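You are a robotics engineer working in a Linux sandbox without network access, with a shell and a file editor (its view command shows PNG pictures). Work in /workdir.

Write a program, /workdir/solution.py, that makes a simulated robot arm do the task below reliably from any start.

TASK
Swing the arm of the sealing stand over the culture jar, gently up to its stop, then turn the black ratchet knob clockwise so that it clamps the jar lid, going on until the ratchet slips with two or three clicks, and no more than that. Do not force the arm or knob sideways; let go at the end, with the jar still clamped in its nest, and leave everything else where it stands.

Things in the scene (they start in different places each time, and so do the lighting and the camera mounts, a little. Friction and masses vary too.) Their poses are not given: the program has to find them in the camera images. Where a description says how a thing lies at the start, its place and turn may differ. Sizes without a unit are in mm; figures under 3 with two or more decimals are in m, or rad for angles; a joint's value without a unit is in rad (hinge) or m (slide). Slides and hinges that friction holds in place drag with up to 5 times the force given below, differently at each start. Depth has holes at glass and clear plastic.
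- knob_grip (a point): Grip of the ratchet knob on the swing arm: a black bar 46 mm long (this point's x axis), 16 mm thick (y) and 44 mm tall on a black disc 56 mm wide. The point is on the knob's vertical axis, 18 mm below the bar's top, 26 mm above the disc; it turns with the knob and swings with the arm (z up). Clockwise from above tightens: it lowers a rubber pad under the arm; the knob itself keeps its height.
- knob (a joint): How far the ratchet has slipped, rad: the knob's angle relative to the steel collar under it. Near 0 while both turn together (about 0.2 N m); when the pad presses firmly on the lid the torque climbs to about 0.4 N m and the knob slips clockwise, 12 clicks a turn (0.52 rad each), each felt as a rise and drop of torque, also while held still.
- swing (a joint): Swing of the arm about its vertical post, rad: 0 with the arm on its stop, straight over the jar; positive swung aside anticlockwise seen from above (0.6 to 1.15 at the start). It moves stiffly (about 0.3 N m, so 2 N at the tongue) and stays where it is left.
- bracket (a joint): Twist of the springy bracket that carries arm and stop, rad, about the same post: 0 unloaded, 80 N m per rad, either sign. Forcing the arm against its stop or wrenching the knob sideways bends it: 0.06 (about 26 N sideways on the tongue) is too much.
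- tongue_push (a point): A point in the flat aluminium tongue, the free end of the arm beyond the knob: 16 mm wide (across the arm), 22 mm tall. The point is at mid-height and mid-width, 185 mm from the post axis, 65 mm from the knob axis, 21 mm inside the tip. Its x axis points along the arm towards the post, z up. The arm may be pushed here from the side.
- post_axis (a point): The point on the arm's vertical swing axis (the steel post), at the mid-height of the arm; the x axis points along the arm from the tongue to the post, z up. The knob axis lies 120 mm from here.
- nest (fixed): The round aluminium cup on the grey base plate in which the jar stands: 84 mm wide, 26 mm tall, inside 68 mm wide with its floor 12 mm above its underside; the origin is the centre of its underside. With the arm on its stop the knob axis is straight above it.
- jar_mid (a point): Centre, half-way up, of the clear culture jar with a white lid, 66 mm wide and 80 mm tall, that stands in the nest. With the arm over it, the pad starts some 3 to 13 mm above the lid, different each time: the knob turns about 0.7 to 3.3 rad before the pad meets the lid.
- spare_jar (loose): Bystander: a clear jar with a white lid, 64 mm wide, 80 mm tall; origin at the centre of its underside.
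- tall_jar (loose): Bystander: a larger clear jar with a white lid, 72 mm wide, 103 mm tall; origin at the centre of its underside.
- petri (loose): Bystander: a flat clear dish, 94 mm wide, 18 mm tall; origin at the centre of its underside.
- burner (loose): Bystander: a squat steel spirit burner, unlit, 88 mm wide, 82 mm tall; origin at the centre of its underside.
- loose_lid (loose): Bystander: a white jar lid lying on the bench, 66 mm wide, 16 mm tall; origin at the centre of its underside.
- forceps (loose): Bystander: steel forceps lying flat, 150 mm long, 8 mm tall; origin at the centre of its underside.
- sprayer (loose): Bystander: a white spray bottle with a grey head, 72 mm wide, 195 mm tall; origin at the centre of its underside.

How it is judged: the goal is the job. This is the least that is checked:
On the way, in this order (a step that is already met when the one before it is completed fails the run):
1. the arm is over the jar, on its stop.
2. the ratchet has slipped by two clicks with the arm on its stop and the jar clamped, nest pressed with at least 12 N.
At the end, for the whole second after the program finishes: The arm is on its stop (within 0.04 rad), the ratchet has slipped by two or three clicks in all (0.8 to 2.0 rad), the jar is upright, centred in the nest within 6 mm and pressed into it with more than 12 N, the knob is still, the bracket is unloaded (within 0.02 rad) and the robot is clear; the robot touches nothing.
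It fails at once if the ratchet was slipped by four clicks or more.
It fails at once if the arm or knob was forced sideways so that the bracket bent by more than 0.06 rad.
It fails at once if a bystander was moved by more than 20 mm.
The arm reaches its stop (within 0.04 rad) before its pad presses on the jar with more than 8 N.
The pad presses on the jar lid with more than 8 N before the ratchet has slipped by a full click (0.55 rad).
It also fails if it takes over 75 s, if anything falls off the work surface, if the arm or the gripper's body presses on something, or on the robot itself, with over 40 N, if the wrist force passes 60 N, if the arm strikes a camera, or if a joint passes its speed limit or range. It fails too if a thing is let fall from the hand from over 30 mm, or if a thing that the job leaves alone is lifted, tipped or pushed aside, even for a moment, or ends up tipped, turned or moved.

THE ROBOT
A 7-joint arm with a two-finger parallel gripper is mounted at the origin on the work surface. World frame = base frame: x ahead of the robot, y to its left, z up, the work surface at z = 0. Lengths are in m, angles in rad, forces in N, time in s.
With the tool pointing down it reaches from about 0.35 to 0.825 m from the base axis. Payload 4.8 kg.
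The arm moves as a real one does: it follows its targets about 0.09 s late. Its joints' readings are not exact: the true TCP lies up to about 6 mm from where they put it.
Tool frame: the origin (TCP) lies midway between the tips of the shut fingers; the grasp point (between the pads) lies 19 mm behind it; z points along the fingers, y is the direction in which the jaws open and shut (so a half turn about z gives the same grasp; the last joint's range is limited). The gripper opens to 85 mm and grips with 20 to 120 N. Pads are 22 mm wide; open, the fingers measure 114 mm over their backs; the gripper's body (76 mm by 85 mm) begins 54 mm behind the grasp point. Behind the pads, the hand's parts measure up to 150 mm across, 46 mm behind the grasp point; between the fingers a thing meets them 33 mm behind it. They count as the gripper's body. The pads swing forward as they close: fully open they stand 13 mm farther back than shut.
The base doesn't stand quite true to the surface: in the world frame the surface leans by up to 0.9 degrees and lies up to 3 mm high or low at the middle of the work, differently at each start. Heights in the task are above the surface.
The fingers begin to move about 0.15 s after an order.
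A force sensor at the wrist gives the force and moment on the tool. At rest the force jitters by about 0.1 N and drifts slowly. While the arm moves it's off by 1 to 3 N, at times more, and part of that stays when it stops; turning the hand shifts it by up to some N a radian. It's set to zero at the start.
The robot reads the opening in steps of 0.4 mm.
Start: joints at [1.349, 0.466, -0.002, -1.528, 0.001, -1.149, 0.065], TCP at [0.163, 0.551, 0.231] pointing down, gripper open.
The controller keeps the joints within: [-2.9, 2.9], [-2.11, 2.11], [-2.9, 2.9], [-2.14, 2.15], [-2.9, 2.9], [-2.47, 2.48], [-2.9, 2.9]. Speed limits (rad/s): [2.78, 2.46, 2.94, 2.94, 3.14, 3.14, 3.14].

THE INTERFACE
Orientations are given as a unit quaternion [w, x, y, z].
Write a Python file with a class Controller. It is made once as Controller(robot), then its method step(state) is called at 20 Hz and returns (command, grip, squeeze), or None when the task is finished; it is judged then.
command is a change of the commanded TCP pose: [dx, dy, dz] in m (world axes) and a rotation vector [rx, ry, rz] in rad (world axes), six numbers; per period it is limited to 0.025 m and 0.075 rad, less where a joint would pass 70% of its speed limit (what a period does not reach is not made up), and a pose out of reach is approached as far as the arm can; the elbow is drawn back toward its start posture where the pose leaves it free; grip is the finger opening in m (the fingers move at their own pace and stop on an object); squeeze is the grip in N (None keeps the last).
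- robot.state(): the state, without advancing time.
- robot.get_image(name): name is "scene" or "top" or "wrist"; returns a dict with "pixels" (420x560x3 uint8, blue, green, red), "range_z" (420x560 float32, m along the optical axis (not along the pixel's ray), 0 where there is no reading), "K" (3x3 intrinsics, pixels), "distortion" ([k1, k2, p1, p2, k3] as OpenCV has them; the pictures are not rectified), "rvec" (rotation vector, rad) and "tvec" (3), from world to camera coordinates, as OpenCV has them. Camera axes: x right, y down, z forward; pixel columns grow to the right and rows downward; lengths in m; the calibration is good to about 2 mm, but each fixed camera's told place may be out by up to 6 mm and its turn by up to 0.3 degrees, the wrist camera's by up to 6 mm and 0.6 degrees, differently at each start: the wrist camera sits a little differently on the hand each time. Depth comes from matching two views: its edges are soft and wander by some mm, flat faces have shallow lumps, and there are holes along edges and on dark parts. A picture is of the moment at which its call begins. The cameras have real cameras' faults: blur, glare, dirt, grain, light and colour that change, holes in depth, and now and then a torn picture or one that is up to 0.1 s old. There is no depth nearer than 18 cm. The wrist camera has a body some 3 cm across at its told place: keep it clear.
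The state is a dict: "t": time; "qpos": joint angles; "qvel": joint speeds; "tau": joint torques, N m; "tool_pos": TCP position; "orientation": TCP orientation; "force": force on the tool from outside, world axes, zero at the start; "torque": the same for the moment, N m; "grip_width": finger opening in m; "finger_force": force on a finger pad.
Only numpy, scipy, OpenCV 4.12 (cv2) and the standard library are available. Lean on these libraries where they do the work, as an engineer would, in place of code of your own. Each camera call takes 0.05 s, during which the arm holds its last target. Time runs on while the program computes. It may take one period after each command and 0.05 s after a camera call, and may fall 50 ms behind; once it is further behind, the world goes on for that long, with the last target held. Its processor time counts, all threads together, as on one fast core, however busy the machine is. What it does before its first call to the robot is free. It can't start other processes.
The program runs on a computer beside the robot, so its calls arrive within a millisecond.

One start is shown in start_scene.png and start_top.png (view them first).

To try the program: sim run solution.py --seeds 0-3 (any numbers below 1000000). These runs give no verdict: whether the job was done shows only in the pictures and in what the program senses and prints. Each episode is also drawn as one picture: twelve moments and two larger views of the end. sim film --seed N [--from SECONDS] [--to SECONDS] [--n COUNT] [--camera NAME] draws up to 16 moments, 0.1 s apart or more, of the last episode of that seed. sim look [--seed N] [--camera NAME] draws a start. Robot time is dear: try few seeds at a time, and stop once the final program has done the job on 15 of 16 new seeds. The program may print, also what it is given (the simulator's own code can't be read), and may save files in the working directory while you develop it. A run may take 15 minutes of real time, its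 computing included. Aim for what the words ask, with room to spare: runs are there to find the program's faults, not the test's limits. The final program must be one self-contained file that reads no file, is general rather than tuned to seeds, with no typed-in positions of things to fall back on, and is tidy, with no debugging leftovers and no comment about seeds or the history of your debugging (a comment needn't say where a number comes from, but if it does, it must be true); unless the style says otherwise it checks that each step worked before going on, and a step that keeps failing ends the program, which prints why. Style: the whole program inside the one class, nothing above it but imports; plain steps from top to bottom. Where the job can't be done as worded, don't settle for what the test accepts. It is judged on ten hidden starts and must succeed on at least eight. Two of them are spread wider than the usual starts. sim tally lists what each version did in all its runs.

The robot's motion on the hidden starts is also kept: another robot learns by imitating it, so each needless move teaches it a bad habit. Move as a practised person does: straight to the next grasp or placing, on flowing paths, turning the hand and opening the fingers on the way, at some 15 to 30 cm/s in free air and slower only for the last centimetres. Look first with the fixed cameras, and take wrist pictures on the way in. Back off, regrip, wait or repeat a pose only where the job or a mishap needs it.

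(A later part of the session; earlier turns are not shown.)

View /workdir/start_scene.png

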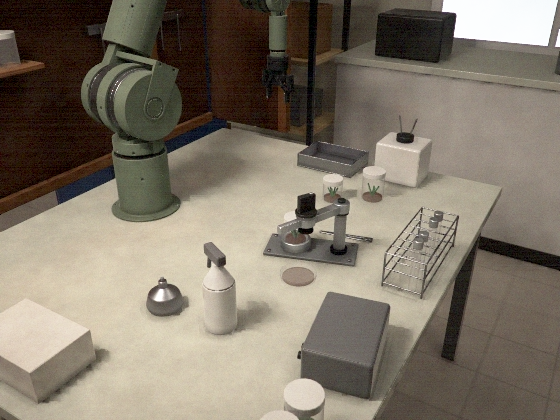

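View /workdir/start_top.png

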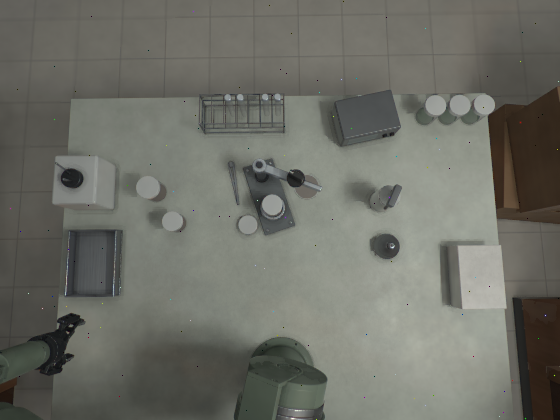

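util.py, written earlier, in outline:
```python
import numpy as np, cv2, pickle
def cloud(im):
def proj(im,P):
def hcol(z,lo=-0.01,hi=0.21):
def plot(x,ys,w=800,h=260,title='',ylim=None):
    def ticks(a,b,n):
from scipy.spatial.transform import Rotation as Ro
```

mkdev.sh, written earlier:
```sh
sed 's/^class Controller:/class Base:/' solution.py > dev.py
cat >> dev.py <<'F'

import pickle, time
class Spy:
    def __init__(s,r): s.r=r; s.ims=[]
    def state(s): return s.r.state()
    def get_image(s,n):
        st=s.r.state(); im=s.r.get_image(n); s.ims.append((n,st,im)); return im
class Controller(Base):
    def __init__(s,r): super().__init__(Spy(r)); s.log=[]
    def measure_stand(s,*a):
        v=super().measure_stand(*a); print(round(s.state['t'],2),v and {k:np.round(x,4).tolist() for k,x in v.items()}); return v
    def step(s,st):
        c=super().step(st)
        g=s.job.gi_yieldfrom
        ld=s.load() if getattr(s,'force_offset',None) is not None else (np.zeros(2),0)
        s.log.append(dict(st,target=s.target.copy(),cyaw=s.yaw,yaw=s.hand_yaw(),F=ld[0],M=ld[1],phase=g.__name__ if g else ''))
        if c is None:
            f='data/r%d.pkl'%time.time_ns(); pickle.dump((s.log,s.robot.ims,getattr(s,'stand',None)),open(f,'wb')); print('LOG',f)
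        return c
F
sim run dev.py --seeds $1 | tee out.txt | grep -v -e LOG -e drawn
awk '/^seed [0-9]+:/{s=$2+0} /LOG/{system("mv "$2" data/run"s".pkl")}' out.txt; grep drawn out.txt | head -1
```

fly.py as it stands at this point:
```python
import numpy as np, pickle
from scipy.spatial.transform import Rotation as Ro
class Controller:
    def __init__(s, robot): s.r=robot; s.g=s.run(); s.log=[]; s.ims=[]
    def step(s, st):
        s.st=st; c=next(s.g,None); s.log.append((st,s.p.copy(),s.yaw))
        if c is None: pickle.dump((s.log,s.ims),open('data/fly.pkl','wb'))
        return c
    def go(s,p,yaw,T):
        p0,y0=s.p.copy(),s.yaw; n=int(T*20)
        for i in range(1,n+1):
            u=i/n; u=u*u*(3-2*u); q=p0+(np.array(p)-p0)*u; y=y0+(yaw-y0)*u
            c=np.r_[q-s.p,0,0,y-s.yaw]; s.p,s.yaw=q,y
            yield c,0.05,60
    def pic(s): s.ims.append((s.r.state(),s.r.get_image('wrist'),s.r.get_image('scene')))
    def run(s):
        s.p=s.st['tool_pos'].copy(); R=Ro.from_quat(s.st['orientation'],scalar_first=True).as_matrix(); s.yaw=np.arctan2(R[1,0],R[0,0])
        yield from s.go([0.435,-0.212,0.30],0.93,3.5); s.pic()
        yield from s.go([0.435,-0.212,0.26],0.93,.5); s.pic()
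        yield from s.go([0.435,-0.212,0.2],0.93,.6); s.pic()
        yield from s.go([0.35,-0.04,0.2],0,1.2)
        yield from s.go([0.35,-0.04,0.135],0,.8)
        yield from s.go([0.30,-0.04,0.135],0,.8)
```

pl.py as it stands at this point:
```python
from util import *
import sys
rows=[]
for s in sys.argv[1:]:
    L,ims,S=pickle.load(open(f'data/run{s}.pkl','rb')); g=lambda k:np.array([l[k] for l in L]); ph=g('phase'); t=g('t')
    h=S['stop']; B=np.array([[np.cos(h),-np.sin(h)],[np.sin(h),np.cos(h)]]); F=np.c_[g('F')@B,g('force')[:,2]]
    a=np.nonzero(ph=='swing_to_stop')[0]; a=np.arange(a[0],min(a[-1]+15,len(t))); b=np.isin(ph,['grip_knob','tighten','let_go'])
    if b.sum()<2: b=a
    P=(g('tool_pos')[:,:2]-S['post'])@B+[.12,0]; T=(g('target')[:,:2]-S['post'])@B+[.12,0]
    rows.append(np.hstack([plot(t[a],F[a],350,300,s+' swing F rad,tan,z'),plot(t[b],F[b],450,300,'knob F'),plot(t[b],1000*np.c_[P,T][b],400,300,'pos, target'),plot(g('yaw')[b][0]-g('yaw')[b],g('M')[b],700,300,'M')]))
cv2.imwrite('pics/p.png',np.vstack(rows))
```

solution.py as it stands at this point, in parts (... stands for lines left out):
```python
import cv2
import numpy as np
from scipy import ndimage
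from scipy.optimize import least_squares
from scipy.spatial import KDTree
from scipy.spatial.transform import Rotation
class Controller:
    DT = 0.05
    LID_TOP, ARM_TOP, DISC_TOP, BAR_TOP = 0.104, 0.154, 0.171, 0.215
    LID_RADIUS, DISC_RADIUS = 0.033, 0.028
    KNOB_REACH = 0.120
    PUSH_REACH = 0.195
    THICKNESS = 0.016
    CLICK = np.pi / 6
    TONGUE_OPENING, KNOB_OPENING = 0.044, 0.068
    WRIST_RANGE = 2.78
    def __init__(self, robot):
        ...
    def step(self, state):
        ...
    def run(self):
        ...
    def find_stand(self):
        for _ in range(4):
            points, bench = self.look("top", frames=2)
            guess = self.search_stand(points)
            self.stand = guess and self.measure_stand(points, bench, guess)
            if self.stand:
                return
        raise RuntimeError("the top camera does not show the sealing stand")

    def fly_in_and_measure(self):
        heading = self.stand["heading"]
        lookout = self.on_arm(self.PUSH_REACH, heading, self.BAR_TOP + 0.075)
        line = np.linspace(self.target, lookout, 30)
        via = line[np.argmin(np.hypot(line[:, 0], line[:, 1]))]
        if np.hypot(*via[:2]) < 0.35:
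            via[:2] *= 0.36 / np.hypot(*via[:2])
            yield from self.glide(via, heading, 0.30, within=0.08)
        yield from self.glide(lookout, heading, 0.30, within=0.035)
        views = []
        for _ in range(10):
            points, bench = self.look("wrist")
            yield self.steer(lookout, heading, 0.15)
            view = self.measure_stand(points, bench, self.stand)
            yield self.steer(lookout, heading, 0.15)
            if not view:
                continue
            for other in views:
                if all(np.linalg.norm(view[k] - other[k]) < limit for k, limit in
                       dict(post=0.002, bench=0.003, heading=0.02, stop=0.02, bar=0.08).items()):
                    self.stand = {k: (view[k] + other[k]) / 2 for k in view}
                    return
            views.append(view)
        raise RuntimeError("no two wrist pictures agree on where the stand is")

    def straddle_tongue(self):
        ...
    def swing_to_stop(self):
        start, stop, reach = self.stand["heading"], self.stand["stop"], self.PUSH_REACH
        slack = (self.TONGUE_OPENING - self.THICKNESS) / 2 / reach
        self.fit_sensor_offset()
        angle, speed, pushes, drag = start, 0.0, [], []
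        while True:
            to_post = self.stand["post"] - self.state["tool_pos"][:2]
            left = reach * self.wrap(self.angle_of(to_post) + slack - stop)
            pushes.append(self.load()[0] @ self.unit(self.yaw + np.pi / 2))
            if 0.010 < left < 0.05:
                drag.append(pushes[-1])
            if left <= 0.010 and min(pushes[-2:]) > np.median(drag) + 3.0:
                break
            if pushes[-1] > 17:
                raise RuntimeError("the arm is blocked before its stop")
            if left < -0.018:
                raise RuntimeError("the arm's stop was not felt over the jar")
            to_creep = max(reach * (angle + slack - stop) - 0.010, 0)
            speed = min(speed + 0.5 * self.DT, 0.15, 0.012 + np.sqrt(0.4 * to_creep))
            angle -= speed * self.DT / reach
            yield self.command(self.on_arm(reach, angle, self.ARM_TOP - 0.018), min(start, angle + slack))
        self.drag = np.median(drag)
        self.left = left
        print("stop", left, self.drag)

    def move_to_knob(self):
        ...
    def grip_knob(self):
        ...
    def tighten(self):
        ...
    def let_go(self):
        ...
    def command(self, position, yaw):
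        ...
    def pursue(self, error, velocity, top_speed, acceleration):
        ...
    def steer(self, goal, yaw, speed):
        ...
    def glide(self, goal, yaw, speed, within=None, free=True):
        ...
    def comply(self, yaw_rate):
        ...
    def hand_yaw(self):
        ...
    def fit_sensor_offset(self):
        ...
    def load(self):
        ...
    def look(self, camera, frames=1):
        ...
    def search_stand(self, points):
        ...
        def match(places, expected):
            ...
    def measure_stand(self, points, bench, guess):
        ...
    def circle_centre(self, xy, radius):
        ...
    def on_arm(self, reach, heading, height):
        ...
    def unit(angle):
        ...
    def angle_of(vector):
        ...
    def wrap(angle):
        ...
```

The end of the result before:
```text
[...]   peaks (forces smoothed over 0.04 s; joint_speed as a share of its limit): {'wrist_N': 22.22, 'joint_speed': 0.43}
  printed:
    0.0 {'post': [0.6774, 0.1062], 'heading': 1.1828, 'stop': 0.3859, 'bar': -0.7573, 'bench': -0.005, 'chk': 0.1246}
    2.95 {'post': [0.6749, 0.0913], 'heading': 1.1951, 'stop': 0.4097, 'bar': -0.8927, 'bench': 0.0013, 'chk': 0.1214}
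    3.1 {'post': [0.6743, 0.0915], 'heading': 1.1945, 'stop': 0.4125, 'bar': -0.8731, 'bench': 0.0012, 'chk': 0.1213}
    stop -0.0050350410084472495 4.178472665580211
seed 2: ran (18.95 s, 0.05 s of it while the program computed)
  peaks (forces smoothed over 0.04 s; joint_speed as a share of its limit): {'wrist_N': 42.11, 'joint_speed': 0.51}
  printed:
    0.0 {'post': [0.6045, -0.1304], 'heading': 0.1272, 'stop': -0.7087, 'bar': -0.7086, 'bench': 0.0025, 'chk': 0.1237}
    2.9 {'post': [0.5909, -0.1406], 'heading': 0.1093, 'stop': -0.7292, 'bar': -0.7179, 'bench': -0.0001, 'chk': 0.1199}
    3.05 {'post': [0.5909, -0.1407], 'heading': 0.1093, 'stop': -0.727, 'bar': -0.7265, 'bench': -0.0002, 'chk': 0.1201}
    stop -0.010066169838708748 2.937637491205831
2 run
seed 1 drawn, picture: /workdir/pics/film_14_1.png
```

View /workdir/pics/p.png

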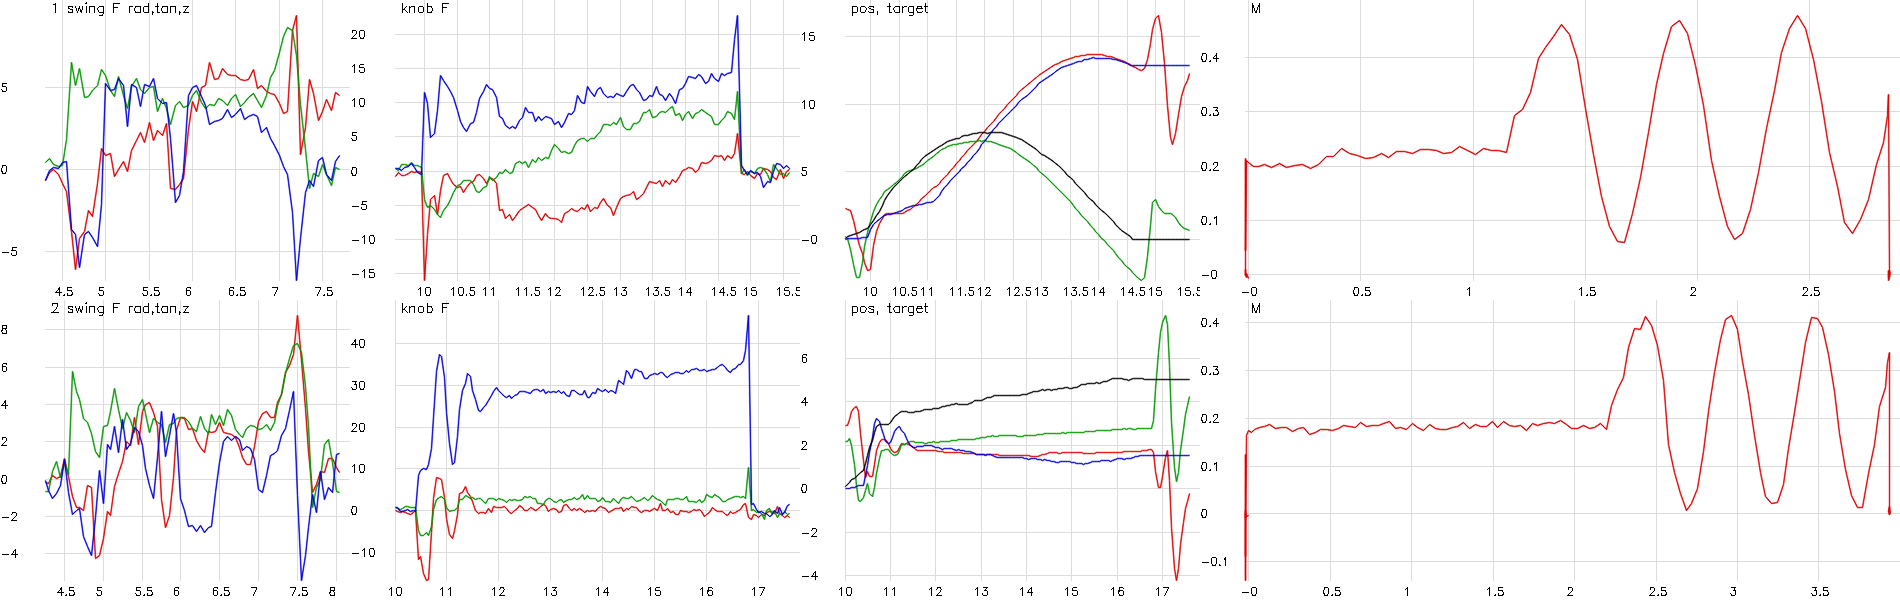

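```bash
cd /workdir; cat > solution.py <<'E'
import cv2
import numpy as np
from scipy import ndimage
from scipy.optimize import least_squares
from scipy.spatial import KDTree
from scipy.spatial.transform import Rotation


class Controller:
    """Swings the sealing stand's arm onto its stop, then tightens the ratchet knob by feel.

    The hand points down throughout; its yaw is the direction of its x axis, anticlockwise
    from above. self.stand holds what the cameras measured:
      post     xy of the swing axis
      heading  direction from the tongue to the post, with the arm swung aside
      stop     the same direction with the arm over the jar
      bar      direction of the knob's bar relative to the arm
      bench    z of the bench under the stand
    """

    DT = 0.05

    # The stand's build: heights above the bench, radii, and distances from the post.
    LID_TOP, ARM_TOP, DISC_TOP, BAR_TOP = 0.104, 0.154, 0.171, 0.215
    LID_RADIUS, DISC_RADIUS = 0.033, 0.028
    KNOB_REACH, PUSH_REACH = 0.120, 0.195
    THICKNESS = 0.016  # of the tongue and of the knob's bar
    CLICK = np.pi / 6

    PUSH_HEIGHT, GRIP_HEIGHT = ARM_TOP - 0.018, DISC_TOP + 0.012
    TONGUE_OPENING = 0.044
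    BAR_OPENING = 0.036
    SPIN_OPENING = 0.074  # clears the bar at any yaw
    WRIST_RANGE = 2.8  # usable range of the last joint, either way
    TURN_SPEED = 0.8

    def __init__(self, robot):
        self.robot = robot
        self.state = robot.state()
        self.target = np.array(self.state["tool_pos"], float)
        self.yaw = self.angle_of(self.hand_x_axis())
        self.velocity, self.yaw_rate = np.zeros(3), 0.0
        self.opening, self.squeeze = self.TONGUE_OPENING, 60.0
        self.rays = {}
        self.stand = None
        self.free_air = []  # wrist sensor readings taken while touching nothing
        self.force_offset = self.torque_offset = None
        self.seating_force = 0.0  # keeps the arm on its stop while the knob is held
        self.off_centre = 0.0  # of the hand from the knob's axis, along the bar
        self.torques = []
        self.turned = 0.0
        self.job = self.run()

    def step(self, state):
        self.state = state
        return next(self.job, None)

    def run(self):
        """The whole job. Every yield is one period's command; a failed step raises RuntimeError."""
        try:
            self.find_stand()
            yield from self.straddle_tongue()
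            yield from self.swing_to_stop()
            yield from self.move_to_knob()
            yield from self.grip_knob()
            clicks = yield from self.tighten()
            yield from self.withdraw()
            print(f"Done: arm on its stop, jar clamped, {clicks} clicks.")
        except RuntimeError as reason:
            print(f"Stopped: {reason}.")
            self.opening = max(self.opening, self.TONGUE_OPENING)
            for _ in range(12):
                yield self.steer(self.state["tool_pos"], self.yaw, 0.05)

    # ---- The steps ----

    def find_stand(self):
        for _ in range(5):
            points, bench = self.look("top", frames=2)
            guess = self.search_stand(points)
            self.stand = guess and self.measure_stand(points, bench, guess)
            if self.stand:
                return
        raise RuntimeError("the top camera does not show the sealing stand")

    def straddle_tongue(self):
        """Fly in over the stand, measure it on the way, and lower the fingers either side of the tongue."""
        for _ in range(2):
            heading = self.stand["heading"]
            lookout = self.on_arm(self.PUSH_REACH, heading, self.BAR_TOP + 0.075)
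            line = np.linspace(self.target, lookout, 30)
            via = line[np.argmin(np.hypot(line[:, 0], line[:, 1]))]
            if np.hypot(*via[:2]) < 0.34:  # bow the path round the robot's inner reach limit
                via[:2] *= 0.35 / np.hypot(*via[:2])
                yield from self.glide(via, heading, 0.30, within=0.08)
            yield from self.glide(lookout, heading, 0.30, within=0.035)
            yield from self.refine_stand(lookout - [0, 0, 0.015])

            heading = self.stand["heading"]
            beside = self.on_arm(self.PUSH_REACH, heading, self.PUSH_HEIGHT)
            yield from self.glide(beside + [0, 0, 0.025], heading, 0.22, within=0.02)
            if (yield from self.lower(beside, heading)):
                return
        raise RuntimeError("the fingers keep landing on the tongue")

    def refine_stand(self, goal):
        """Take wrist pictures, still moving, until two agree; that rules out a torn or stale one."""
        limits = dict(post=0.002, bench=0.003, heading=0.02, stop=0.02, bar=0.08)
        views = []
        for _ in range(10):
            view = self.measure_stand(*self.look("wrist"), self.stand)
            for other in views if view else []:
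                if all(np.linalg.norm(view[key] - other[key]) < limits[key] for key in limits):
                    self.stand = {key: (view[key] + other[key]) / 2 for key in view}
                    return
            if view:
                views.append(view)
            for _ in range(2):
                yield self.steer(goal, self.stand["heading"], 0.20)
        raise RuntimeError("no two wrist pictures agree on where the stand is")

    def swing_to_stop(self):
        """Push the tongue round the post with one pad; creep the last bit until the push stiffens."""
        start, stop, reach = self.stand["heading"], self.stand["stop"], self.PUSH_REACH
        slack = (self.TONGUE_OPENING - self.THICKNESS) / 2 / reach  # the hand leads the arm by this angle
        self.fit_sensor_offset()
        angle, speed, pushes, drag = start, 0.0, [], []
        while True:
            hand_angle = self.angle_of(self.stand["post"] - self.state["tool_pos"][:2])
            left = reach * self.wrap(hand_angle + slack - stop)
            pushes.append(self.load()[0][:2] @ self.unit(self.yaw + np.pi / 2))
            if 0.010 < left < 0.05:
                drag.append(pushes[-1])
            if left <= 0.010 and min(pushes[-2:]) > np.median(drag) + 2.5:
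                break
            if min(pushes[-2:]) > 16:
                raise RuntimeError("the arm is blocked before its stop")
            if reach * (angle + slack - stop) < -0.028:
                raise RuntimeError("the arm's stop was not felt over the jar")
            before_creep = max(reach * (angle + slack - stop) - 0.004, 0)
            speed = min(speed + 0.4 * self.DT, 0.15, 0.015 + np.sqrt(0.4 * before_creep))
            angle -= speed * self.DT / reach
            yield self.command(self.on_arm(reach, angle, self.PUSH_HEIGHT), min(start, angle + slack))
        self.seating_force = np.clip(np.median(drag) * reach / self.KNOB_REACH, 4.0, 6.0)

    def move_to_knob(self):
        """Arc up from the tongue and down round the bar, winding the wrist back for the longest turn."""
        stop = self.stand["stop"]
        grasp = self.on_arm(self.KNOB_REACH, stop, self.GRIP_HEIGHT)
        above = self.on_arm(self.KNOB_REACH, stop, self.BAR_TOP + 0.015)
        furthest = self.hand_yaw() + self.state["qpos"][6] + self.WRIST_RANGE - 0.08
        yaw = furthest - (furthest - stop - self.stand["bar"]) % np.pi

        clear = self.target - 0.014 * np.append(self.unit(stop + np.pi / 2), 0)
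        while np.linalg.norm(clear - self.target) > 0.003:
            yield self.steer(clear, self.yaw, 0.10)
        clear[2] = above[2] + 0.010
        yield from self.glide(clear, self.yaw, 0.22, within=0.05)
        self.opening = self.SPIN_OPENING if abs(yaw - self.yaw) > 0.8 else self.TONGUE_OPENING
        yield from self.glide(clear, yaw, 0.22, within=0.015)
        yield from self.glide(above, yaw, 0.15, within=0.006)
        if not (yield from self.lower(grasp, yaw)):
            raise RuntimeError("the fingers landed on the knob")

    def grip_knob(self):
        """Close slowly, letting the bar centre the hand."""
        self.fit_sensor_offset()
        self.squeeze = 35.0
        for _ in range(2):
            self.opening = self.BAR_OPENING
            for _ in range(20):
                if abs(self.state["grip_width"] - self.BAR_OPENING) < 0.015:
                    break
                yield self.comply(0.0, 0.0)
            held = 0
            for _ in range(60):
                pinching = self.state["finger_force"] > 10 and self.holds_bar()
                held = held + 1 if pinching else 0
                if held >= 4:
                    self.opening = 0.0
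                    return
                if pinching or np.linalg.norm(self.load()[0][:2]) < 4:
                    self.opening = max(self.opening - 0.0011, 0.0)
                yield self.comply(0.0, self.seating_force if pinching else 0.0)
        raise RuntimeError("the fingers do not close on the knob's bar")

    def tighten(self):
        """Turn through three clicks, or through two where the third would take a fresh grip."""
        clicks = 0
        while clicks < 3:
            if (yield from self.turn_until_torque_rises()):
                self.seating_force = 2.0  # the pad now holds the arm
                notch = yield from self.turn_through_click()
                clicks += 1
            elif clicks == 2:
                break
            else:
                yield from self.regrip()
        while self.yaw + 1.5 * self.yaw_rate * self.DT > notch:
            yield self.comply(self.TURN_SPEED, self.seating_force)
        return clicks

    def turn_until_torque_rises(self):
        """Returns False if the wrist first runs out of room for a whole click."""
        start = self.hand_yaw()
        while (room := self.WRIST_RANGE - 1.15 * self.CLICK - self.state["qpos"][6]) > 0:
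            torque = self.knob_torque()
            if len(self.torques) >= 4 and torque > np.median(self.torques) + 0.10:
                return True
            if start - self.hand_yaw() > 0.08:
                self.torques.append(torque)
            yield self.comply(min(self.TURN_SPEED, 0.25 + 2.5 * room), self.seating_force)
        return False

    def turn_through_click(self):
        """Turn over the torque's peak and into the dip after it; returns the yaw of the ratchet's next notch."""
        peak, dip, peak_yaw = 0.0, 0.0, self.hand_yaw()
        while peak_yaw - self.hand_yaw() < 0.4 * self.CLICK:
            yield self.comply(self.TURN_SPEED, self.seating_force)
            torque = self.knob_torque()
            dip = min(dip, torque)
            if torque > peak:
                peak, dip, peak_yaw = torque, torque, self.hand_yaw()
        if peak - dip < 0.12:
            raise RuntimeError("the knob stiffened but the ratchet did not click")
        return peak_yaw - 0.75 * self.CLICK

    def regrip(self):
        """Open, wind the wrist back half a turn about the knob's axis, and grip again."""
        yield from self.release(self.SPIN_OPENING)
        centre = self.target - self.off_centre * np.append(self.unit(self.yaw), 0)
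        self.off_centre = 0.0
        yield from self.glide(centre, self.yaw + np.pi, 0.05)
        yield from self.grip_knob()

    def release(self, opening):
        self.opening = opening
        for _ in range(40):
            yield self.comply(0.0, 0.0)
            if self.state["grip_width"] > (self.THICKNESS + opening) / 2:
                return
        raise RuntimeError("the fingers do not open")

    def withdraw(self):
        yield from self.release(self.TONGUE_OPENING)
        yield from self.glide(self.target + [0, 0, 0.09], self.yaw, 0.22)
        if np.linalg.norm(self.load()[0]) > 8:
            raise RuntimeError("the hand still touches something")

    # ---- Motion ----

    def command(self, position, yaw):
        move, turn = position - self.target, yaw - self.yaw
        self.velocity, self.yaw_rate = move / self.DT, turn / self.DT
        self.target, self.yaw = np.array(position), yaw
        return np.r_[move, 0.0, 0.0, turn], self.opening, self.squeeze

    def pursue(self, error, velocity, top_speed, acceleration):
        """The next velocity that closes an error within limits of speed and acceleration."""
        distance, change = np.linalg.norm(error), acceleration * self.DT
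        braking = np.sqrt(1.4 * acceleration * distance + (0.35 * change) ** 2) - 0.35 * change
        wanted = error / max(distance, 1e-9) * min(top_speed, braking, distance / self.DT)
        return velocity + (wanted - velocity) * change / max(np.linalg.norm(wanted - velocity), change)

    def steer(self, goal, yaw, speed):
        velocity = self.pursue(goal - self.target, self.velocity, speed, 0.7)
        yaw_rate = self.pursue(yaw - self.yaw, self.yaw_rate, 1.45, 4.0)
        return self.command(self.target + velocity * self.DT, self.yaw + yaw_rate * self.DT)

    def arrived(self, goal, yaw):
        return np.linalg.norm(goal - self.target) < 0.0005 and abs(yaw - self.yaw) < 0.002

    def glide(self, goal, yaw, speed, within=0.0):
        """Move through free air; given `within`, hand over that far from the goal so that the corner is rounded."""
        while np.linalg.norm(goal - self.target) >= within and not self.arrived(goal, yaw):
            self.note_free_air()
            yield self.steer(goal, yaw, speed)

    def lower(self, goal, yaw):
        """Descend the last centimetres; returns False if the fingers land on something."""
        while not self.arrived(goal, yaw):
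            if self.state["force"][2] > 10:
                self.velocity = np.zeros(3)
                return False
            self.note_free_air()
            yield self.steer(goal, yaw, 0.08)
        return True

    def comply(self, turn_speed, seating_force):
        """Turn clockwise, giving way to all force except a light push towards the arm's stop.

        A hand that grips off centre has to circle the knob's axis; the radius is learnt from
        how the hand keeps giving way across the bar.
        """
        yaw_rate = self.yaw_rate + np.clip(-turn_speed - self.yaw_rate, -1.2 * self.DT, 5.0 * self.DT)
        wanted = seating_force * np.append(self.unit(self.stand["stop"] + np.pi / 2), 0)
        give = np.clip((wanted - self.load()[0]) * [0.0007, 0.0007, 0.0003], -0.015, 0.015)
        across = np.append(self.unit(self.yaw + np.pi / 2), 0)
        self.off_centre = np.clip(self.off_centre + 2.0 * yaw_rate * (give @ across) * self.DT, -0.012, 0.012)
        self.turned -= yaw_rate * self.DT
        velocity = give + yaw_rate * self.off_centre * across
        return self.command(self.target + velocity * self.DT, self.yaw + yaw_rate * self.DT)

    # ---- Touch ----

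    def note_free_air(self):
        self.free_air.append([self.hand_yaw(), *self.state["force"][:2], self.state["torque"][2]])

    def fit_sensor_offset(self):
        """The wrist sensor's offset is a sinusoid of the hand's yaw; fit it, lightly damped, to the free-air readings."""
        yaw, fx, fy, mz = np.array(self.free_air).T
        basis = np.r_[np.c_[np.ones(len(yaw)), np.exp(1j * yaw)], [[0, 0.3]]]
        self.force_offset = np.linalg.lstsq(basis, np.r_[fx + 1j * fy, 0], rcond=None)[0]
        basis = np.r_[np.c_[np.ones(len(yaw)), self.unit(yaw)], 0.2 * np.eye(3)[1:]]
        self.torque_offset = np.linalg.lstsq(basis, np.r_[mz, 0, 0], rcond=None)[0]

    def load(self):
        """The force and the clockwise torque that the hand exerts."""
        yaw = self.hand_yaw()
        offset = self.force_offset @ [1, np.exp(1j * yaw)]
        return (np.array([offset.real, offset.imag, 0]) - self.state["force"],
                self.state["torque"][2] - self.torque_offset @ [1, *self.unit(yaw)])

    def holds_bar(self):
        return abs(self.state["grip_width"] - self.THICKNESS) < 0.006

    def knob_torque(self):
        """The torque on the knob, after checking that it is safe to go on turning."""
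        force, torque = self.load()
        if not self.holds_bar():
            raise RuntimeError("the knob slipped in the fingers")
        if np.linalg.norm(force[:2]) > 28 or torque > 1.0:
            raise RuntimeError("the knob is jammed")
        if self.turned > 7.0:
            raise RuntimeError("the knob turns on and on without clamping the jar")
        return torque

    # ---- Vision ----

    def look(self, camera, frames=1):
        """Returns the points at the stand's heights as (x, y, height above the bench), and the bench's plane."""
        pictures = [self.robot.get_image(camera) for _ in range(frames)]
        picture = pictures[0]
        depths = np.array([each["range_z"] for each in pictures])
        depth = depths.sum(0) / np.maximum((depths > 0).sum(0, dtype=np.float32), 1)
        if camera not in self.rays:
            self.rays[camera] = cv2.initInverseRectificationMap(
                np.array(picture["K"]), np.array(picture["distortion"]), np.eye(3), np.eye(3),
                depth.shape[::-1], cv2.CV_32FC1)
        x, y = self.rays[camera]
        to_world = cv2.Rodrigues(np.array(picture["rvec"], float))[0].T
        points = cv2.transform(cv2.merge([x * depth, y * depth, depth]),
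                               np.c_[to_world, -to_world @ np.ravel(picture["tvec"])]).reshape(-1, 3)
        sample, bench = points[::23].astype(float), np.zeros(3)
        for band in (0.03, 0.012, 0.006):
            flat = sample[np.abs(sample[:, 2] - sample[:, :2] @ bench[:2] - bench[2]) < band]
            bench = np.linalg.lstsq(np.c_[flat[:, :2], np.ones(len(flat))], flat[:, 2], rcond=None)[0]
        points[:, 2] -= points[:, 0] * bench[0] + points[:, 1] * bench[1] + bench[2]
        return points[(points[:, 2] > 0.08) & (points[:, 2] < 0.24) & (depth.ravel() > 0)].astype(float), bench

    def search_stand(self, points):
        """Rough pose: try the arm's outline round every point of the knob's height, then the lid along its swing."""
        points = points[np.abs(np.hypot(points[:, 0], points[:, 1]) - 0.58) < 0.35]  # about the robot's reach
        tops = points[np.abs(points[:, 2] - self.BAR_TOP) < 0.012, :2]
        if len(tops) == 0:
            return None
        tree, heights = KDTree(points[:, :2]), np.append(points[:, 2], 0.0)

        def match(places, expected):
            """Share of the places, given as x + iy, that have the expected height."""
            nearest = tree.query(np.stack([places.real, places.imag], -1), distance_upper_bound=0.005)[1]
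            return np.mean(np.abs(heights[nearest] - expected) < 0.014, axis=-1)

        spine = np.r_[-0.075:-0.034:0.01, 0.04:0.131:0.01]
        bare = np.r_[spine[::3] + 0.035j, spine[::3] - 0.035j, -0.10, -0.11, -0.12, 0.16]
        expected = np.r_[np.full(len(spine), self.ARM_TOP + 0.003), np.zeros(len(bare))]
        knobs = np.unique(np.round(tops / 0.005), axis=0) * 0.005 @ [1, 1j]
        headings = np.arange(-np.pi, np.pi, 0.06)
        score = match(knobs[:, None, None] + np.exp(1j * headings)[:, None] * np.r_[spine, bare], expected)
        i, j = np.unravel_index(np.argmax(ndimage.uniform_filter1d(score, 3, mode="wrap")), score.shape)
        post = knobs[i] + self.KNOB_REACH * np.exp(1j * headings[j])

        stops = headings[j] - np.arange(0.3, 1.6, 0.03)
        ring = 0.8 * self.LID_RADIUS * np.exp(1j * np.arange(12) * np.pi / 6)
        lid = match((post - self.KNOB_REACH * np.exp(1j * stops))[:, None] + ring, self.LID_TOP)
        if score[i, j] < 0.7 or lid.max() < 0.4:
            return None
        return dict(post=np.array([post.real, post.imag]), heading=headings[j],
                    stop=stops[lid == lid.max()].mean(), bar=0.0)

    def measure_stand(self, points, bench, guess):
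        """Exact pose from the arm, knob and lid near a guess; None if they are not seen or do not fit together."""
        xy, height = points[:, :2], points[:, 2]
        heading = guess["heading"]
        knob = guess["post"] - self.KNOB_REACH * self.unit(heading)
        lid = guess["post"] - self.KNOB_REACH * self.unit(guess["stop"])

        along, across = (xy - knob) @ self.unit(heading), (xy - knob) @ self.unit(heading + np.pi / 2)
        arm = (np.abs(along) > 0.04) & (np.abs(along) < 0.092) & (np.abs(across) < 0.04)
        arm &= np.abs(height - self.ARM_TOP) < 0.012
        if not arm.any():
            return None
        lift = np.median(height[arm]) - self.ARM_TOP
        height = height - lift
        arm &= np.abs(height - self.ARM_TOP) < 0.005
        root, tongue = xy[arm & (along > 0)], xy[arm & (along < 0)]
        near_knob = np.linalg.norm(xy - knob, axis=1) < 0.055
        disc = xy[near_knob & (height > self.DISC_TOP - 0.007)]
        bar = xy[near_knob & (height > self.BAR_TOP - 0.012)]
        cap = xy[(np.linalg.norm(xy - lid, axis=1) < 0.06) & (np.abs(height - self.LID_TOP) < 0.005)]
        if min(len(part) for part in (root, tongue, disc, bar, cap)) < 15:
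            return None

        heading += self.wrap(self.angle_of(root.mean(0) - tongue.mean(0)) - heading)
        lid = self.circle_centre(cap, self.LID_RADIUS)
        post = self.circle_centre(disc, self.DISC_RADIUS) + self.KNOB_REACH * self.unit(heading)
        if abs(np.linalg.norm(post - lid) - self.KNOB_REACH) > 0.010:
            return None
        _, sides, degrees = cv2.minAreaRect(np.float32(bar - knob) * 1000)
        bar_angle = np.radians(degrees if sides[0] > sides[1] else degrees + 90) - heading
        return dict(post=post, heading=heading,
                    stop=heading + self.wrap(self.angle_of(post - lid) - heading),
                    bar=guess["bar"] + self.wrap(2 * (bar_angle - guess["bar"])) / 2,
                    bench=bench @ [*lid, 1] + lift)

    def circle_centre(self, xy, radius):
        """Centre of a round face from its rim, so that holes in the depth do not shift it."""
        distance = np.linalg.norm(xy - np.median(xy, axis=0), axis=1)
        xy = xy[distance < distance.min() + radius + 0.008]
        rim = xy[np.argmax(xy @ self.unit(np.arange(48) * np.pi / 24).T, axis=0)]
        fit = least_squares(lambda circle: np.linalg.norm(rim - circle[:2], axis=1) - circle[2],
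                            [*xy.mean(0), radius], loss="cauchy", f_scale=0.001)
        return fit.x[:2]

    # ---- Geometry ----

    def on_arm(self, reach, heading, height):
        return np.append(self.stand["post"] - reach * self.unit(heading), self.stand["bench"] + height)

    def hand_x_axis(self):
        return Rotation.from_quat(np.roll(self.state["orientation"], -1)).apply([1, 0, 0])

    def hand_yaw(self):
        return self.yaw + self.wrap(self.angle_of(self.hand_x_axis()) - self.yaw)

    @staticmethod
    def unit(angle):
        return np.stack([np.cos(angle), np.sin(angle)], axis=-1)

    @staticmethod
    def angle_of(vector):
        return np.arctan2(vector[1], vector[0])

    @staticmethod
    def wrap(angle):
        return (angle + np.pi) % (2 * np.pi) - np.pi
E
python3 - <<'E'
s=open('mkdev.sh').read()
s=s.replace("np.zeros(2),0","np.zeros(3),0").replace("F=ld[0],","F=ld[0][:2],e=s.off_centre,").replace("        if c is None:\n","        if c is None:\n            s.robot.get_image('wrist'); s.robot.get_image('scene')\n")
open('mkdev.sh','w').write(s)
s=open('pl.py').read().replace("'let_go'","'withdraw'").replace("np.c_[P,T]","np.c_[P,T,g('e')]")
s=s.replace("    rows.append","""    from scipy.signal import find_peaks
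    k=np.nonzero(ph=='tighten')[0]
    if len(k):
        M=g('M'); y=g('yaw'); pk=k[find_peaks(M[k],height=.32,prominence=.15)[0]]; e=np.nonzero(g('finger_force')>5)[0][-1]
        print(s,'T',t[-1].round(1),'peaks',M[pk].round(2),'slip',((len(pk)-1)*.5236+.131+y[pk[-1]]-y[e]).round(2),'push max',F[a,1].max().round(1),'knob tan',F[b,1].min().round(1),F[b,1].max().round(1),'rad',abs(F[b,0]).max().round(1),'z',abs(F[b,2]).max().round(1),'q7',g('qpos')[:,6].min().round(2),g('qpos')[:,6].max().round(2),'q4',g('qpos')[:,3].min().round(2),'w',g('grip_width')[pk].max().round(4), 'free',np.linalg.norm(F[ph=='move_to_knob'][8:],axis=1).max().round(1))
    rows.append""")
open('pl.py','w').write(s)
E
bash mkdev.sh 0-3 && python3 pl.py 0 1 2 3
```

View /workdir/pics/p.png

```text
seed 0: ran (23.95 s)
  peaks (forces smoothed over 0.04 s; joint_speed as a share of its limit): {'wrist_N': 33.5, 'joint_speed': 0.44}
  printed:
    0.0 {'post': [0.5487, -0.0587], 'heading': 0.9379, 'stop': -0.1188, 'bar': -0.0609, 'bench': 0.0035}
    2.95 {'post': [0.5435, -0.0705], 'heading': 0.9349, 'stop': -0.1396, 'bar': -0.0427, 'bench': 0.0057}
    3.1 {'post': [0.5432, -0.0704], 'heading': 0.9343, 'stop': -0.1383, 'bar': -0.0431, 'bench': 0.0058}
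    Done: arm on its stop, jar clamped, 3 clicks.
seed 1: ran (17.1 s)
  peaks (forces smoothed over 0.04 s; joint_speed as a share of its limit): {'wrist_N': 15.25, 'joint_speed': 0.43}
  printed:
    0.0 {'post': [0.6774, 0.1062], 'heading': 1.1828, 'stop': 0.3859, 'bar': -0.7573, 'bench': -0.005}
    2.8 {'post': [0.6754, 0.091], 'heading': 1.1957, 'stop': 0.4036, 'bar': -0.884, 'bench': 0.0013}
    2.95 {'post': [0.6747, 0.0914], 'heading': 1.1935, 'stop': 0.4109, 'bar': -0.8703, 'bench': 0.0012}
    Done: arm on its stop, jar clamped, 3 clicks.
seed 2: ran (19.1 s, 0.05 s of it while the program computed)
  peaks (forces smoothed over 0.04 s; joint_speed as a share of its limit): {'wrist_N': 14.81, 'joint_speed': 0.51}
  printed:
    0.0 {'post': [0.6045, -0.1304], 'heading': 0.1272, 'stop': -0.7087, 'bar': -0.7086, 'bench': 0.0025}
    2.8 {'post': [0.5912, -0.1411], 'heading': 0.1077, 'stop': -0.7293, 'bar': -0.7378, 'bench': -0.0001}
    2.95 {'post': [0.5911, -0.141], 'heading': 0.108, 'stop': -0.7277, 'bar': -0.773, 'bench': -0.0002}
    Done: arm on its stop, jar clamped, 3 clicks.
seed 3: ran (22.4 s)
  peaks (forces smoothed over 0.04 s; joint_speed as a share of its limit): {'wrist_N': 31.57, 'joint_speed': 0.44}
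  printed:
    0.0 {'post': [0.586, -0.1083], 'heading': 0.8838, 'stop': 0.0342, 'bar': -0.6398, 'bench': 0.0017}
    3.15 {'post': [0.5883, -0.1102], 'heading': 0.8971, 'stop': 0.0543, 'bar': -0.665, 'bench': 0.0011}
    3.3 {'post': [0.5871, -0.1096], 'heading': 0.897, 'stop': 0.0642, 'bar': -0.6447, 'bench': 0.0011}
    Done: arm on its stop, jar clamped, 3 clicks.
4 run
seed 0 drawn, picture: /workdir/pics/film_18_0.png
0 T 22.6 peaks [0.45 0.43 0.42] slip 1.55 push max 7.0 knob tan -6.7 9.5 rad 15.4 z 31.9 q7 -1.51 2.26 q4 -2.06 w 0.0154 free 4.0
1 T 15.7 peaks [0.41 0.41 0.41] slip 1.55 push max 11.1 knob tan -4.8 6.0 rad 7.2 z 10.5 q7 -2.48 0.26 q4 -1.8 w 0.0158 free 5.2
2 T 17.7 peaks [0.39 0.39 0.4 ] slip 1.55 push max 6.9 knob tan -6.3 6.0 rad 10.5 z 12.2 q7 -1.7 2.13 q4 -1.95 w 0.0158 free 3.1
3 T 21.0 peaks [0.4  0.43 0.41] slip 1.55 push max 7.5 knob tan -3.0 10.3 rad 15.6 z 32.6 q7 -1.49 2.26 q4 -1.97 w 0.0154 free 4.5
```

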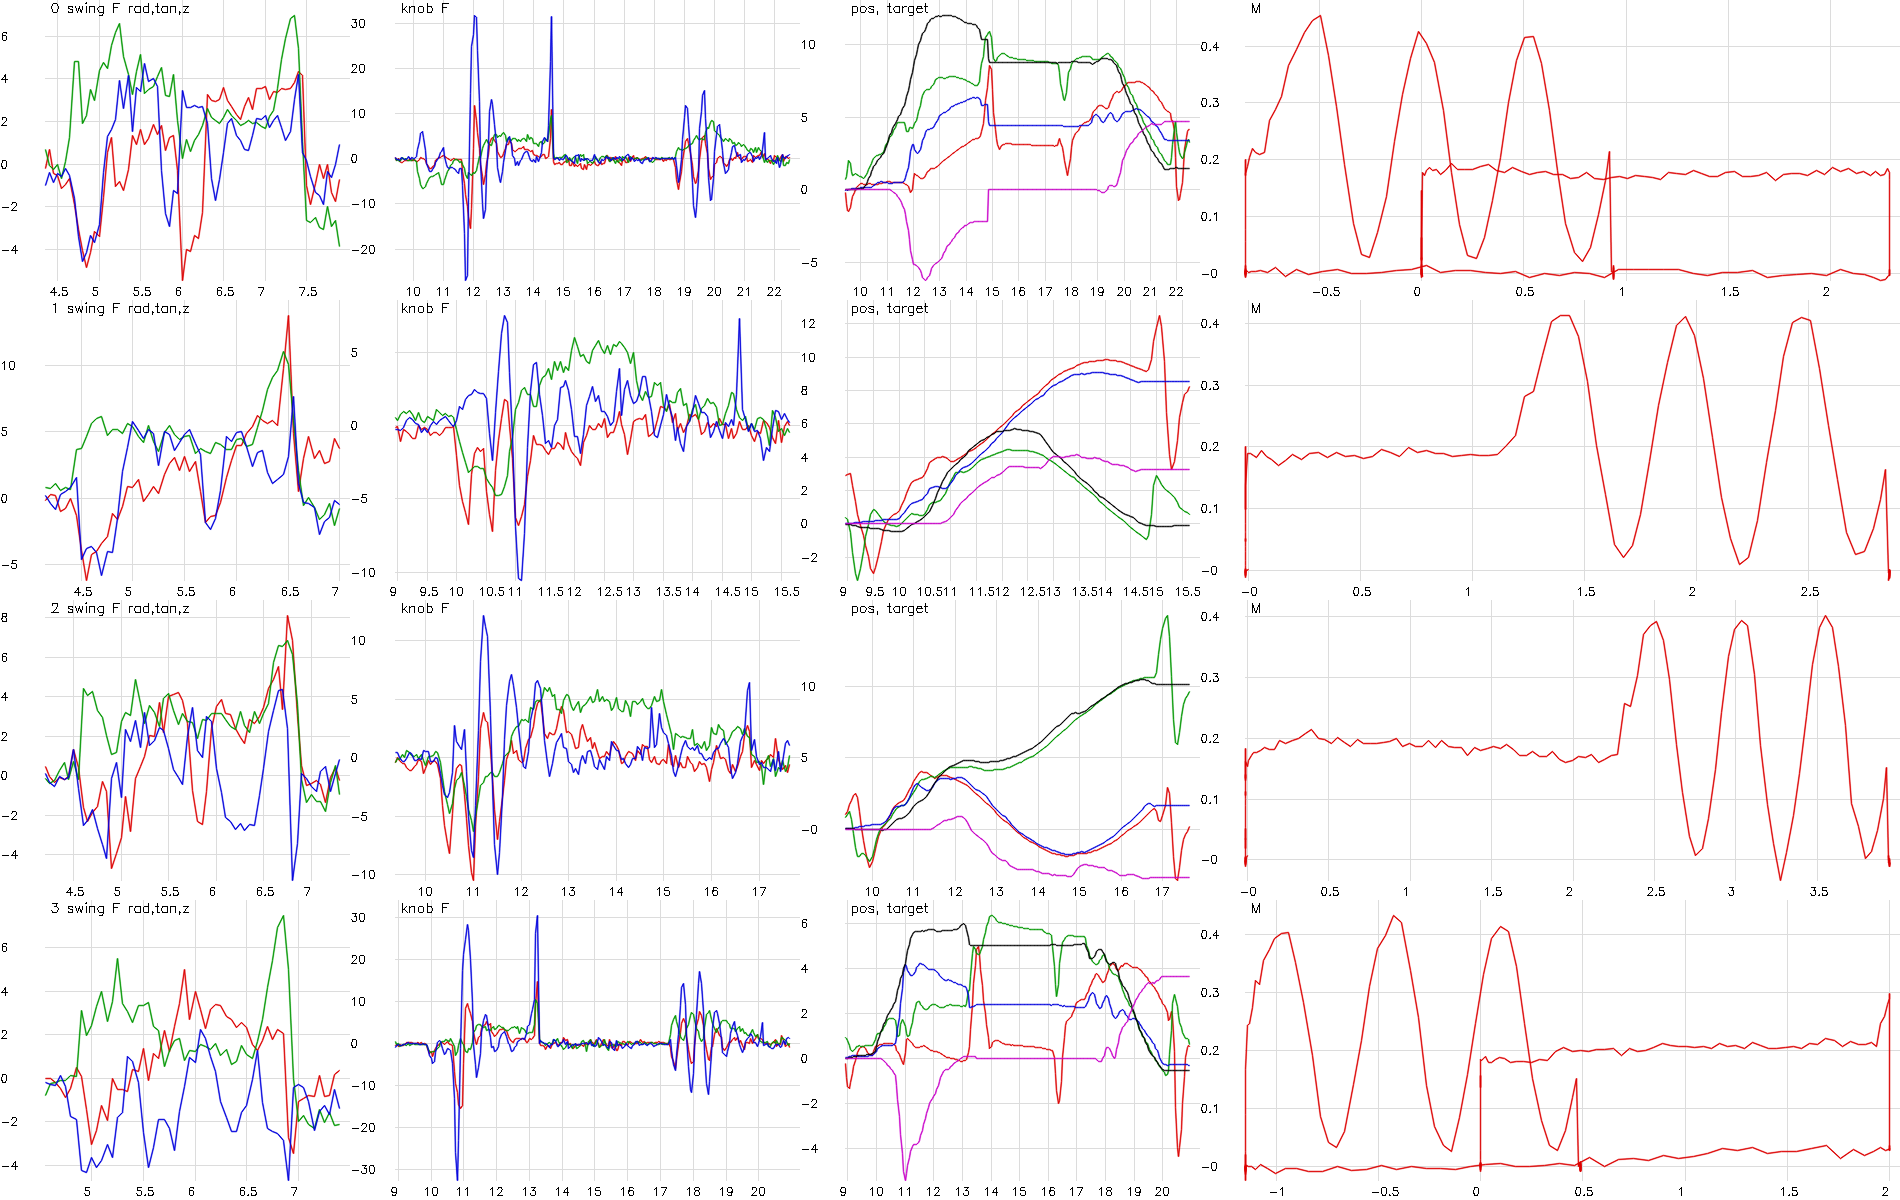

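```bash
cd /workdir; cat > an.py <<'E'
from util import *
import sys, solution
np.set_printoptions(precision=1,suppress=True)
tiles=[]
for s in sys.argv[1:]:
    L,ims,S=pickle.load(open(f'data/run{s}.pkl','rb')); g=lambda k:np.array([l[k] for l in L]); ph=g('phase')
    h=S['stop']; B=np.array([[np.cos(h),-np.sin(h)],[np.sin(h),np.cos(h)]]); F=g('F')@B
    P=((g('tool_pos')[:,:2]-S['post'])@B+[.12,0])*1000
    i=np.nonzero(ph=='swing_to_stop')[0][-1]+1
    k=np.nonzero((ph=='tighten'))[0][-40:]
    A=np.c_[np.ones(len(k)),np.exp(1j*g('yaw')[k])]; c=np.linalg.lstsq(A,P[k]@[1,1j],rcond=None)[0]
    # final arm heading, from the last wrist picture
    w=ims[-2][2]; W=cloud(w).reshape(-1,3); W=W[np.isfinite(W[:,0])]; q=(W[:,:2]-S['post'])@B+[.12,0]; z=W[:,2]-S['bench']
    m=(abs(z-.154)<.006)&(abs(q[:,1])<.03)&(abs(q[:,0])>.035)&(q[:,0]<.095)&(q[:,0]>-.078)
    xs=[];ys=[]
    for x in np.arange(-.08,.1,.005):
        b=m&(abs(q[:,0]-x)<.0025)
        if b.sum()>20:
            b&=z>np.percentile(z[b],80)-.0015
            if np.ptp(q[b,1])>(.012 if x<0 else .019): xs.append(x); ys.append(np.percentile(q[b,1],[3,97]).mean())
    hd=np.polyfit(xs,ys,1)[0] if len(xs)>4 else np.nan
    print(s,'past stop mm %.1f push %.1f (free %.1f)'%(P[i,1]-14,F[i,1],F[i+6:i+12,1].mean()),'centre',np.round(c[0],1),'ecc',np.round(c[1],1),'final heading-stop %.3f'%hd,len(xs),'disc z',np.median(z[(np.hypot(*q.T)<.025)&(abs(z-.171)<.008)]).round(4))
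    sc=ims[-1][2]; u=proj(sc,[*(S['post']-.08*B[:,0]),.12])[0].astype(int)
    tiles.append(np.vstack([cv2.resize(w['pixels'][20:340,120:480],(360,320)),cv2.resize(sc['pixels'][u[1]-60:u[1]+60,u[0]-68:u[0]+68],(360,320),interpolation=cv2.INTER_CUBIC)]))
while len(tiles)%4: tiles.append(tiles[0]*0)
cv2.imwrite('pics/e.png',np.vstack([np.hstack(tiles[i:i+4]) for i in range(0,len(tiles),4)]))
E
python3 an.py 0 1 2 3
```

View /workdir/pics/e.png

View /workdir/pics/film_18_3.png

```text
0 past stop mm 9.9 push 5.9 (free -2.7) centre (2.4+6j) ecc (5+0.8j) final heading-stop -0.006 16 disc z 0.1702
1 past stop mm 5.4 push 9.1 (free -0.7) centre (6.2+1.1j) ecc (3.3-1.4j) final heading-stop -0.006 16 disc z 0.171
2 past stop mm 10.0 push 6.6 (free -1.2) centre (1.4+7.4j) ecc (-2.4-2.1j) final heading-stop -0.014 16 disc z 0.1709
3 past stop mm 6.1 push 5.4 (free -1.9) centre (0.5+2.6j) ecc (3.7-0j) final heading-stop -0.004 16 disc z 0.1708
```

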